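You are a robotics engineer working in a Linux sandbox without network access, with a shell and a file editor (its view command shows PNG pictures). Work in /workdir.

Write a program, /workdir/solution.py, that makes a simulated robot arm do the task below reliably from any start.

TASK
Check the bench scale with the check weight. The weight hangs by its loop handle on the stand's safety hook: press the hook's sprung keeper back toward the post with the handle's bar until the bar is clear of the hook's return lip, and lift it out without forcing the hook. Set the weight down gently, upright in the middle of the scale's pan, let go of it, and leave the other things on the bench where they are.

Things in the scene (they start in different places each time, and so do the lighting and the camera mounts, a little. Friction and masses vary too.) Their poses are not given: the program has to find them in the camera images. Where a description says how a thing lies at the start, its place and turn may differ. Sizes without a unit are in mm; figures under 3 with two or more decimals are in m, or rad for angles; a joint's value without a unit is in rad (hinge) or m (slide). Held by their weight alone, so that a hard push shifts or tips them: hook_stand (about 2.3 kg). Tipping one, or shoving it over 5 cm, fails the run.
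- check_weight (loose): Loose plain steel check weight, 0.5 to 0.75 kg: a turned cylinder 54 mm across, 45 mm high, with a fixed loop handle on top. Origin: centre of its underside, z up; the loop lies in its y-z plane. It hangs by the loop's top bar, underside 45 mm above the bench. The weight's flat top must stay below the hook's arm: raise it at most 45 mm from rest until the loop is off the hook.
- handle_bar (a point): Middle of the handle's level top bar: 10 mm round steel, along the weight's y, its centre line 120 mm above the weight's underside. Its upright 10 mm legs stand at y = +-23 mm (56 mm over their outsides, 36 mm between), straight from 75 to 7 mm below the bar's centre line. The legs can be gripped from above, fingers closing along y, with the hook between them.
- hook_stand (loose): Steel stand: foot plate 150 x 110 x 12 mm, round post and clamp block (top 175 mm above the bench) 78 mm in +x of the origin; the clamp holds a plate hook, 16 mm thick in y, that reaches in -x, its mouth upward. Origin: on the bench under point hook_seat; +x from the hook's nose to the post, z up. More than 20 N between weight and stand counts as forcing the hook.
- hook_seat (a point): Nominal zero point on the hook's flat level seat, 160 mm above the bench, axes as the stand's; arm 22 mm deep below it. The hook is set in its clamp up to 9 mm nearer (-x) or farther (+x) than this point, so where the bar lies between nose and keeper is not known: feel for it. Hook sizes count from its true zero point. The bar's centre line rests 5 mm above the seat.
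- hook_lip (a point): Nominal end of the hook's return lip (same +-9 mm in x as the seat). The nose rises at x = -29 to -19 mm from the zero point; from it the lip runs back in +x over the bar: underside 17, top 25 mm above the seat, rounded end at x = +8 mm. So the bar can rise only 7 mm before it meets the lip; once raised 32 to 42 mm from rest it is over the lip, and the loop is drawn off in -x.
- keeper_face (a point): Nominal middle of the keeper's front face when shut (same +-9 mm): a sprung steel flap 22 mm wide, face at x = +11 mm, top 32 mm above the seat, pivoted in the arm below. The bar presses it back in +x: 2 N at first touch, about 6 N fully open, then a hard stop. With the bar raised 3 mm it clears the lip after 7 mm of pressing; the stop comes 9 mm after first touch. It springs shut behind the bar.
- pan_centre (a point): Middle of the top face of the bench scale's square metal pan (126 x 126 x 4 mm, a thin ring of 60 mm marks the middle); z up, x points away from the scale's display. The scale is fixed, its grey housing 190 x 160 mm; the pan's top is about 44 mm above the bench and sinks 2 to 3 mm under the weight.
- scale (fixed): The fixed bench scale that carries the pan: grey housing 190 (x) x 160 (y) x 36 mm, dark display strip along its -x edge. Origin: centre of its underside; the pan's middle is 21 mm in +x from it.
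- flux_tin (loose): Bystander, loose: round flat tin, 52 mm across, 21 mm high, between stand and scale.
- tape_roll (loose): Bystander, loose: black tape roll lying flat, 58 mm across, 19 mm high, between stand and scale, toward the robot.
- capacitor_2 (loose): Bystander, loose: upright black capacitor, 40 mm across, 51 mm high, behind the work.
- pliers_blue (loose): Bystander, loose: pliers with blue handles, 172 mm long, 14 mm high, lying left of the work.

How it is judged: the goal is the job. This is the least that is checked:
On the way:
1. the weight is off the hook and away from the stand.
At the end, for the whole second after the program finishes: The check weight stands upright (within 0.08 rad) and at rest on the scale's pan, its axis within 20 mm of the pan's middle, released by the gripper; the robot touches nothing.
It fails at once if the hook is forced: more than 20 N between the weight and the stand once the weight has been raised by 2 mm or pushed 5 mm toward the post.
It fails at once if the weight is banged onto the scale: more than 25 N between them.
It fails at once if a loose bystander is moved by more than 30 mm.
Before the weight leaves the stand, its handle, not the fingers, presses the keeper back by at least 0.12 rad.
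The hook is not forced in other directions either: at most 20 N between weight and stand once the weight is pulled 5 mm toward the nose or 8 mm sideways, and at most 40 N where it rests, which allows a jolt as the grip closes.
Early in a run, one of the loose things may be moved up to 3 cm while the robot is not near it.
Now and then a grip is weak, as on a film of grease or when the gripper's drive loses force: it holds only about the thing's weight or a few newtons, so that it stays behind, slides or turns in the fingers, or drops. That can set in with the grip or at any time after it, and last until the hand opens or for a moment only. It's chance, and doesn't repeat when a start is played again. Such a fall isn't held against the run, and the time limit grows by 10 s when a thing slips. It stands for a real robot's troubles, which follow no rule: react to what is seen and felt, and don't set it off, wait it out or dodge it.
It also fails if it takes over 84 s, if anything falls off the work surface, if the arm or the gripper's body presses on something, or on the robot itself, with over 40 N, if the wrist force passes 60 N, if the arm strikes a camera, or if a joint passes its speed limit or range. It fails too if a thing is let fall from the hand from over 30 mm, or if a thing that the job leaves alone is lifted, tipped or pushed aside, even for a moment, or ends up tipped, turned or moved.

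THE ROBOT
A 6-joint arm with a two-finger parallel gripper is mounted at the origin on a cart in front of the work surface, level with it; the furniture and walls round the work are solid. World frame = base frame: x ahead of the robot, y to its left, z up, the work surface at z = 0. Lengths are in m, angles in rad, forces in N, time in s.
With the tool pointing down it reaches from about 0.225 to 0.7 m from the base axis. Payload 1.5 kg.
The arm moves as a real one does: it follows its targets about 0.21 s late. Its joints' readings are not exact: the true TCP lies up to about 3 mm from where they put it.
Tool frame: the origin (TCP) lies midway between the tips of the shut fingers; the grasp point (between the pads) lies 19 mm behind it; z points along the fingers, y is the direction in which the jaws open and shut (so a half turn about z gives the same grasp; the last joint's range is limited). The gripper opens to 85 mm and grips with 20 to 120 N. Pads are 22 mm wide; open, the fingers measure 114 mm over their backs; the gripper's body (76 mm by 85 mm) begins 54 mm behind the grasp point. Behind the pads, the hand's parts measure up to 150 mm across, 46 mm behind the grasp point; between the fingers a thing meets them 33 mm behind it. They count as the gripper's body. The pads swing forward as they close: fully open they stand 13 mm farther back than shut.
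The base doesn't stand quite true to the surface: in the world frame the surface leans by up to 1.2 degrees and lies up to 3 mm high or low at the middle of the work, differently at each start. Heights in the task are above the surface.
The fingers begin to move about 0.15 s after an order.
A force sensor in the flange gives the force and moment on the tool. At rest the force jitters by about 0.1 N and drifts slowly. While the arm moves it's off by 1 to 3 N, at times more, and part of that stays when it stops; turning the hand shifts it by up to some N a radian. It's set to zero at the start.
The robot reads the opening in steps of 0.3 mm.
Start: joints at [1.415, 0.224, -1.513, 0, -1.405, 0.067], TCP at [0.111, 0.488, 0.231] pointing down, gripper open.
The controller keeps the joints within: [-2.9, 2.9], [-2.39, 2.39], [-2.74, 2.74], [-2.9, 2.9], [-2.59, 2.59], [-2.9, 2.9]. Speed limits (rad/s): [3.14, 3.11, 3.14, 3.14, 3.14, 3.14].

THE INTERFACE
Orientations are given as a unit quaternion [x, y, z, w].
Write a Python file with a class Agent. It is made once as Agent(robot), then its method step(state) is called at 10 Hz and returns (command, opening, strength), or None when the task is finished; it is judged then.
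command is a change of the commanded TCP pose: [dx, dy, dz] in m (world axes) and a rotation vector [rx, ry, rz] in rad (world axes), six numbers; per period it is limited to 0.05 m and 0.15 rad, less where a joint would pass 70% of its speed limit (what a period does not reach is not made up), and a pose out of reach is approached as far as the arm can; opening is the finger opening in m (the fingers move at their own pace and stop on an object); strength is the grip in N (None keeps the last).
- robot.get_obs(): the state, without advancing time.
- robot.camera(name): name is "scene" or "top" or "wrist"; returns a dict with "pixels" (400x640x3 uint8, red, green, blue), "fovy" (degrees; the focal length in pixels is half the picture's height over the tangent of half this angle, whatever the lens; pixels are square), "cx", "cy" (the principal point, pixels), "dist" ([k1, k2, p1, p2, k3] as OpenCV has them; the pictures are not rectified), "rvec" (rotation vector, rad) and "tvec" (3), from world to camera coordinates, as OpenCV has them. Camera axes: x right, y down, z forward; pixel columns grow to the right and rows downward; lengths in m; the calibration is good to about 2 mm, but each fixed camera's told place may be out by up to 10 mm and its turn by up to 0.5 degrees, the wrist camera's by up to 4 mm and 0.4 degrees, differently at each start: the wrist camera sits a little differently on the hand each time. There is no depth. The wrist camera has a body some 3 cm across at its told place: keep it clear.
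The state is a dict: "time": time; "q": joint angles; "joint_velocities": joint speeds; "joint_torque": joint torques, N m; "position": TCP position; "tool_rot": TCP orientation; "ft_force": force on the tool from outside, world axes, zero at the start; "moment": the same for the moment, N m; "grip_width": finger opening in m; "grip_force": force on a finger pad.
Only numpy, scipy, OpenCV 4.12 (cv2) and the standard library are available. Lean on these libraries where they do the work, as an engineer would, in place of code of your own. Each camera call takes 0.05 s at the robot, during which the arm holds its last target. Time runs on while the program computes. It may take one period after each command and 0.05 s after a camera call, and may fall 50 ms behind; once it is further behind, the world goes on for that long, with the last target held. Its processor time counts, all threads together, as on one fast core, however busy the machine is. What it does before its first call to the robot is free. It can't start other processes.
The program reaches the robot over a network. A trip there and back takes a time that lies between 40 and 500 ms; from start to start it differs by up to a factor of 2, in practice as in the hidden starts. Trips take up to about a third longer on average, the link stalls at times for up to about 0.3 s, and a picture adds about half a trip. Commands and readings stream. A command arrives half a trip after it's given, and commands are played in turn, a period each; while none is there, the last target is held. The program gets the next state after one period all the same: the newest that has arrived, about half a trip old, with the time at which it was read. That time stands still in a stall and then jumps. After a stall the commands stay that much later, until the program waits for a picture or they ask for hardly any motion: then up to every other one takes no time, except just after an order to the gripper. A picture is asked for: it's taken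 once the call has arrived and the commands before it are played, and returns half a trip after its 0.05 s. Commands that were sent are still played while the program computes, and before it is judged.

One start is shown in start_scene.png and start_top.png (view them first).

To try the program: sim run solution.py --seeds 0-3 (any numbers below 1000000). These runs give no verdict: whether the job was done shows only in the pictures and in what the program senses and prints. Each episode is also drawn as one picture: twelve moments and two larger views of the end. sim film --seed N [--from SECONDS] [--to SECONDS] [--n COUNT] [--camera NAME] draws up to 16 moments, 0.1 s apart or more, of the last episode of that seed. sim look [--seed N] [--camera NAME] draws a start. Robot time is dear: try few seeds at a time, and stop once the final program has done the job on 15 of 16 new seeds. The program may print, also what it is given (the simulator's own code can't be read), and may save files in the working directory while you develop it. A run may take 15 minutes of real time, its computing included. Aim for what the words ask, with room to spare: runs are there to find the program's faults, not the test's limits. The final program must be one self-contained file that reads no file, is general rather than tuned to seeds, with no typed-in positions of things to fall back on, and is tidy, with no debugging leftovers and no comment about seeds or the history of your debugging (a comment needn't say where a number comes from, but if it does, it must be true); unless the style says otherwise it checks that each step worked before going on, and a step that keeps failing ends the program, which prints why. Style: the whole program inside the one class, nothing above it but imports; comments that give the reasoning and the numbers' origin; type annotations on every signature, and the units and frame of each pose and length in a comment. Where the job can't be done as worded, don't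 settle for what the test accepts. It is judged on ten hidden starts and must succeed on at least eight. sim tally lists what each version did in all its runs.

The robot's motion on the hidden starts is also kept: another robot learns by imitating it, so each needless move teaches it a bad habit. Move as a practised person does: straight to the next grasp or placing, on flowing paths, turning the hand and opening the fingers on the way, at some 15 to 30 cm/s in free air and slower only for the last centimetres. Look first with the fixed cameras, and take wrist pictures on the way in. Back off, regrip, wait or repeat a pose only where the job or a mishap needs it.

View /workdir/start_scene.png

View /workdir/start_top.png

```bash
cd /workdir; ls -la; sim --help; sim run --help; sim look --help; sim film --help; nproc; python3 -c "import cv2,scipy,numpy;print(cv2.__version__,scipy.__version__,numpy.__version__)"; python3 --version
```

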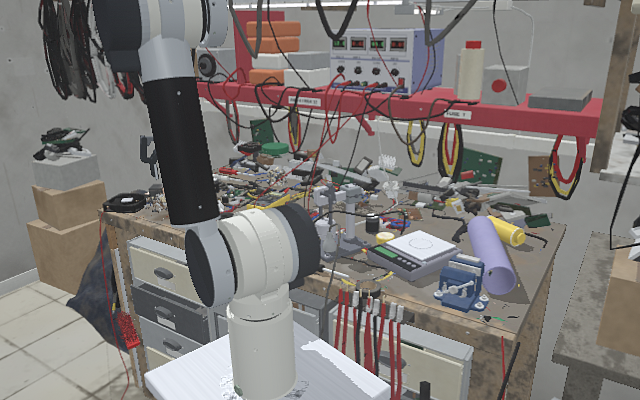

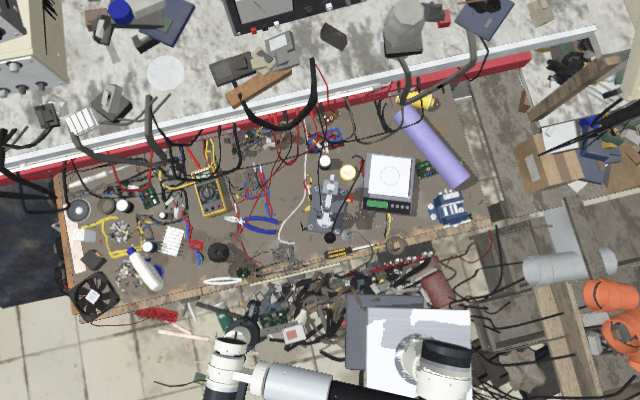

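```text
total 864
drwxr-xr-x  3 agent agent   4096 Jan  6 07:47 .
drwxr-xr-x 23 root  root    4096 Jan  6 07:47 ..
drwxr-xr-x  2 agent agent   4096 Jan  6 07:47 pics
-rw-r--r--  1 agent agent 401404 Jan  1  1970 start_scene.png
-rw-r--r--  1 agent agent 467428 Jan  1  1970 start_top.png
usage: sim [-h] {run,look,film,tally} ...

positional arguments:
  {run,look,film,tally}

options:
  -h, --help            show this help message and exit
usage: sim run [-h] [--seeds SEEDS] [--film] program

positional arguments:
  program

options:
  -h, --help     show this help message and exit
  --seeds SEEDS
  --film
usage: sim look [-h] [--seed SEED] [--camera CAMERA]

options:
  -h, --help       show this help message and exit
  --seed SEED
  --camera CAMERA
usage: sim film [-h] [--seed SEED] [--from START] [--to STOP] [--n N]
                [--camera CAMERA]

options:
  -h, --help       show this help message and exit
  --seed SEED
  --from START
  --to STOP
  --n N
  --camera CAMERA
4
4.12.0 1.16.1 2.3.5
Python 3.13.15
```

```bash
cd /workdir; mkdir -p d; cat > cap.py <<'E'
import pickle, numpy as np, time, os
class Agent:
    def __init__(s, robot):
        s.r=robot
    def step(s, st):
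        out={'st':st}
        for n in ('scene','top','wrist'):
            out[n]=s.r.camera(n); print(n, s.r.get_obs()['time'], {k:v for k,v in out[n].items() if k!='pixels'})
        print(st)
        pickle.dump(out,open('/workdir/d/cap_%d.pkl'%(time.time_ns()),'wb'))
        return None
E
time sim run cap.py --seeds 0-1; ls d pics; sim look --seed 2 --camera top; sim tally
```

```text
seed 0: ran (2.6 s)
  peaks (forces smoothed over 0.04 s; joint_speed as a share of its limit): {'wrist_N': 0.02, 'joint_speed': 0.0}
  printed:
    scene 0.3083 {'fovy': 44.4330205521814, 'cx': 328.24261621620207, 'cy': 203.7373908240851, 'dist': array([-0.01055603,  0.        ,  0.        ,  0.        ,  0.        ]), 'rvec': array([ 1.77822934, -0.72472952,  0.46513267]), 'tvec': array([-0.12093144,  0.30478442,  0.83846749])}
    top 0.7417 {'fovy': 47.87715085276449, 'cx': 314.43673235844346, 'cy': 199.11685004027592, 'dist': array([-0.01500932,  0.        ,  0.        ,  0.        ,  0.        ]), 'rvec': array([ 2.11934885, -2.12167826,  0.18689377]), 'tvec': array([0.35251474, 0.50528744, 1.35030011])}
    wrist 1.175 {'fovy': 49.65446798576729, 'cx': 320.7336090603639, 'cy': 197.92345324078343, 'dist': array([-0.03504075,  0.        ,  0.        ,  0.        ,  0.        ]), 'rvec': array([-2.82068853,  0.31737727,  0.0482776 ]), 'tvec': array([-0.00581273,  0.4379485 ,  0.53018555])}
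    {'time': 0.0, 'q': array([ 1.41459440e+00,  2.24364179e-01, -1.51385969e+00,  1.14993933e-04,
           -1.40459590e+00,  6.65843233e-02]), 'joint_velocities': array([ 0.00025029, -0.00018191, -0.00047007, -0.00049799, -0.00185042,
            0.00014966]), 'joint_torque': array([-2.26189015e-03, -2.55638727e+01,  1.69249218e+01, -5.85473624e-01,
           -2.30536405e-02,  3.21685370e-03]), 'position': array([0.11043021, 0.4873815 , 0.23071861]), 'tool_rot': array([ 7.81334122e-01,  6.24112658e-01, -4.91104703e-04,  3.72133302e-04]), 'ft_force': array([0., 0., 0.]), 'moment': array([-5.06505935e-05, -7.12670032e-04,  4.31101514e-04]), 'grip_force': 0.0, 'grip_width': 0.085362}
seed 1: ran (2.14 s)
  peaks (forces smoothed over 0.04 s; joint_speed as a share of its limit): {'wrist_N': 0.03, 'joint_speed': 0.0}
  printed:
    scene 0.2083 {'fovy': 44.4330205521814, 'cx': 328.24261621620207, 'cy': 203.7373908240851, 'dist': array([-0.01055603,  0.        ,  0.        ,  0.        ,  0.        ]), 'rvec': array([ 1.80812462, -0.71168314,  0.48037531]), 'tvec': array([-0.13374054,  0.31679002,  0.8155095 ])}
    top 0.4833 {'fovy': 47.87715085276449, 'cx': 314.43673235844346, 'cy': 199.11685004027592, 'dist': array([-0.01500932,  0.        ,  0.        ,  0.        ,  0.        ]), 'rvec': array([ 2.12801962, -2.16823555,  0.15951481]), 'tvec': array([0.34927884, 0.46114013, 1.36500666])}
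    wrist 0.7667 {'fovy': 49.65446798576729, 'cx': 320.7336090603639, 'cy': 197.92345324078343, 'dist': array([-0.03504075,  0.        ,  0.        ,  0.        ,  0.        ]), 'rvec': array([-2.82069035,  0.31735403,  0.04828197]), 'tvec': array([-0.00581463,  0.43794297,  0.53019203])}
    {'time': 0.0, 'q': array([ 1.41461774e+00,  2.24362827e-01, -1.51387347e+00,  1.13459817e-04,
           -1.40459957e+00,  6.66035730e-02]), 'joint_velocities': array([-2.84167356e-06,  2.72527268e-04, -1.05140755e-03, -7.74681133e-05,
            2.01005746e-03,  7.28713667e-04]), 'joint_torque': array([-3.08527061e-01, -2.51824105e+01,  1.70117748e+01, -6.13488213e-01,
            1.49608472e-02,  7.51939381e-03]), 'position': array([0.11041832, 0.48737778, 0.23071358]), 'tool_rot': array([ 7.81332763e-01,  6.24114352e-01, -4.96529023e-04,  3.78134895e-04]), 'ft_force': array([0., 0., 0.]), 'moment': array([0.00826025, 0.00550652, 0.00311255]), 'grip_force': 0.0, 'grip_width': 0.085362}
2 run
d:
cap_1799221714998759847.pkl
cap_1799221715540542534.pkl

pics:
picture: /workdir/pics/look_1.png
version 1, cap.py: 2 runs, on seeds 0-1; peak wrist force 0 N, highest fall 0 mm, largest shift of a thing to be left alone 0 mm
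The program as it stands hasn't run.

real	0m11.425s
user	0m0.028s
sys	0m0.004s
```

```bash
cd /workdir; cat > v.py <<'E'
import pickle,glob,cv2,numpy as np
from scipy.spatial.transform import Rotation as R
np.set_printoptions(precision=4,suppress=True)
rows=[]
for f in sorted(glob.glob('d/cap_*.pkl')):
    d=pickle.load(open(f,'rb'))
    for n in ('scene','top','wrist'):
        c=d[n];Rm=cv2.Rodrigues(c['rvec'])[0];print(n,-Rm.T@c['tvec'],Rm[2])
    st=d['st'];T=R.from_quat(st['tool_rot']).as_matrix()
    print(T, T.T@(-Rm.T@c['tvec']-st['position']), T.T@Rm.T)
    a=cv2.resize(d['top']['pixels'][110:290,270:470],None,fx=4,fy=4,interpolation=cv2.INTER_CUBIC)
    b=cv2.resize(d['scene']['pixels'][150:330,290:490],None,fx=4,fy=4,interpolation=cv2.INTER_CUBIC)
    rows.append(np.hstack([a,b]))
cv2.imwrite('a.png',np.vstack(rows)[...,::-1])
cv2.imwrite('b.png',d['wrist']['pixels'][...,::-1])
E
python3 v.py
```

View /workdir/a.png

View /workdir/b.png

View /workdir/pics/look_1.png

```text
scene [-0.3401 -0.5852  0.5702] [ 0.6304  0.6998 -0.336 ]
top [0.2665 0.3478 1.4163] [ 0.1439 -0.0052 -0.9896]
wrist [0.1337 0.5611 0.3745] [-0.0664 -0.2925 -0.954 ]
[[ 0.221   0.9753 -0.0003]
 [ 0.9753 -0.221  -0.0012]
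 [-0.0012 -0.     -1.    ]] [ 0.0769  0.0064 -0.1438] [[-0.0012 -0.9543 -0.2987]
 [ 1.     -0.0013 -0.0001]
 [-0.0003 -0.2987  0.9543]]
scene [-0.3671 -0.6116  0.5493] [ 0.6325  0.7068 -0.3167]
top [0.2487 0.3396 1.4233] [ 0.1837  0.0088 -0.9829]
wrist [0.1337 0.5611 0.3744] [-0.0664 -0.2925 -0.954 ]
[[ 0.221   0.9753 -0.0003]
 [ 0.9753 -0.221  -0.0012]
 [-0.0012 -0.     -1.    ]] [ 0.0769  0.0064 -0.1438] [[-0.0012 -0.9543 -0.2987]
 [ 1.     -0.0013 -0.0001]
 [-0.0003 -0.2987  0.9543]]
```

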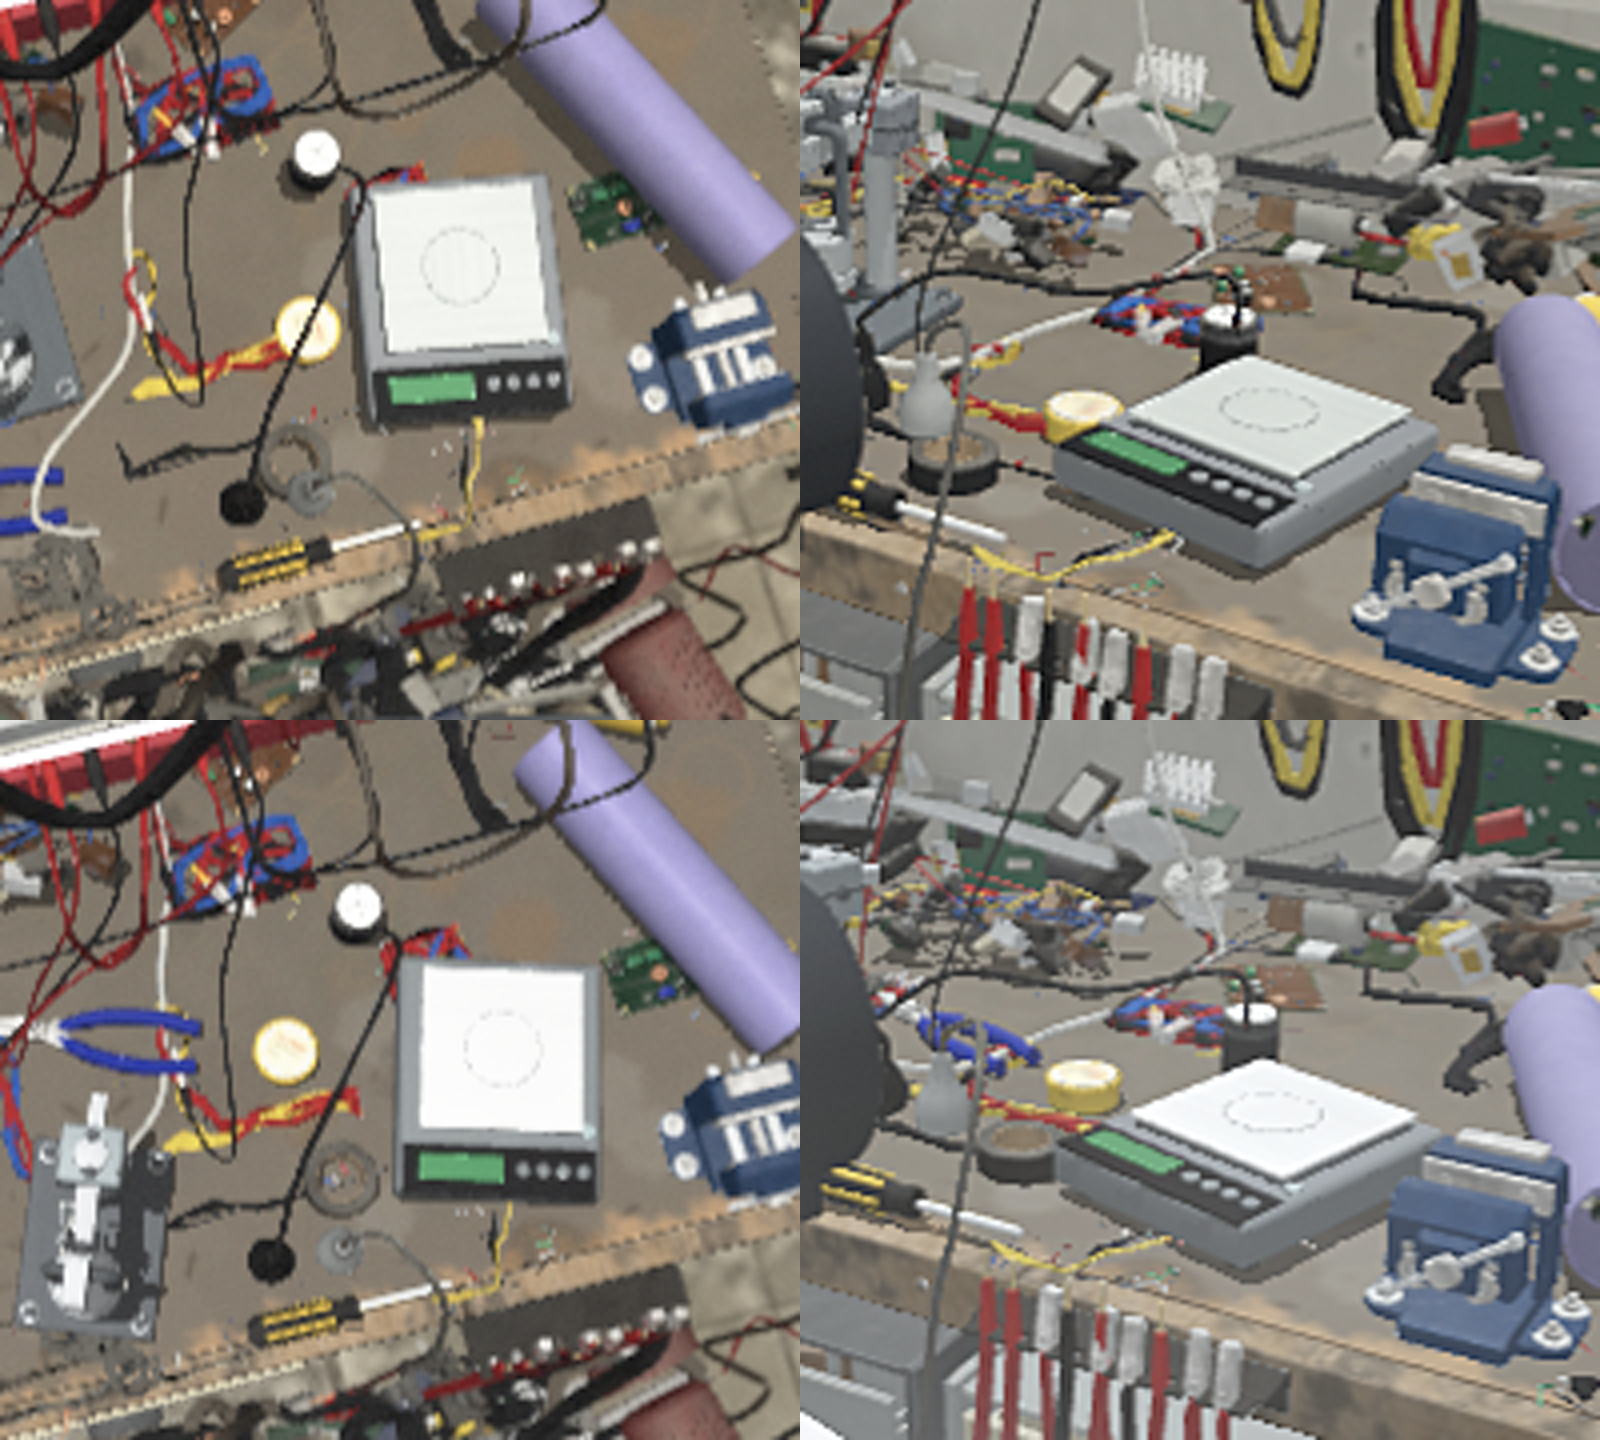

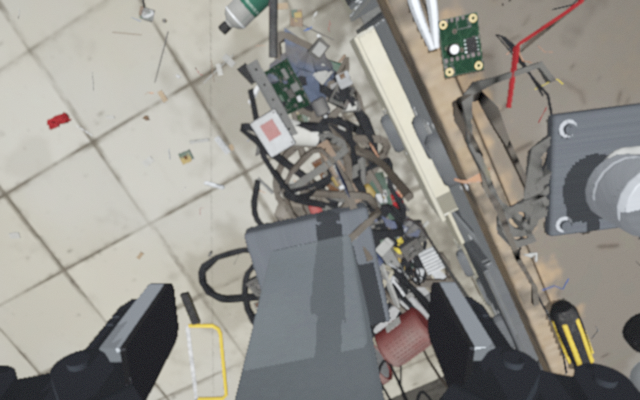

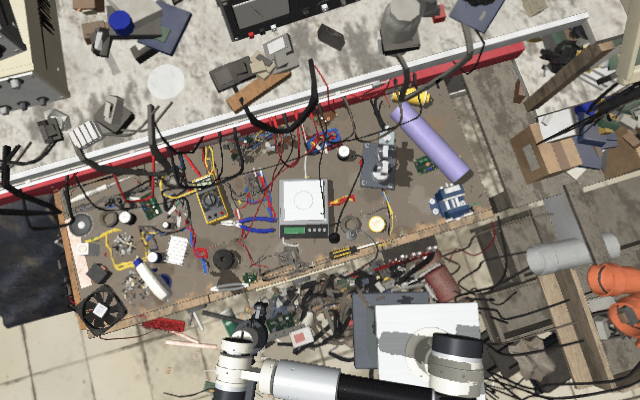

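```bash
cd /workdir; for s in $(seq 3 18); do sim look --seed $s --camera top; done; ls pics; python3 - <<'E'
import cv2,numpy as np
ims=[cv2.resize(cv2.imread(f'pics/look_{i}.png')[110:280,230:470],None,fx=2,fy=2,interpolation=cv2.INTER_CUBIC) for i in range(2,18)]
cv2.imwrite('a.png',np.vstack([np.hstack(ims[i*4:i*4+4]) for i in range(4)]))
E
```

View /workdir/a.png

```text
picture: /workdir/pics/look_2.png
picture: /workdir/pics/look_3.png
picture: /workdir/pics/look_4.png
picture: /workdir/pics/look_5.png
picture: /workdir/pics/look_6.png
picture: /workdir/pics/look_7.png
picture: /workdir/pics/look_8.png
picture: /workdir/pics/look_9.png
picture: /workdir/pics/look_10.png
picture: /workdir/pics/look_11.png
picture: /workdir/pics/look_12.png
picture: /workdir/pics/look_13.png
picture: /workdir/pics/look_14.png
picture: /workdir/pics/look_15.png
picture: /workdir/pics/look_16.png
picture: /workdir/pics/look_17.png
look_1.png
look_10.png
look_11.png
look_12.png
look_13.png
look_14.png
look_15.png
look_16.png
look_17.png
look_2.png
look_3.png
look_4.png
look_5.png
look_6.png
look_7.png
look_8.png
look_9.png
```

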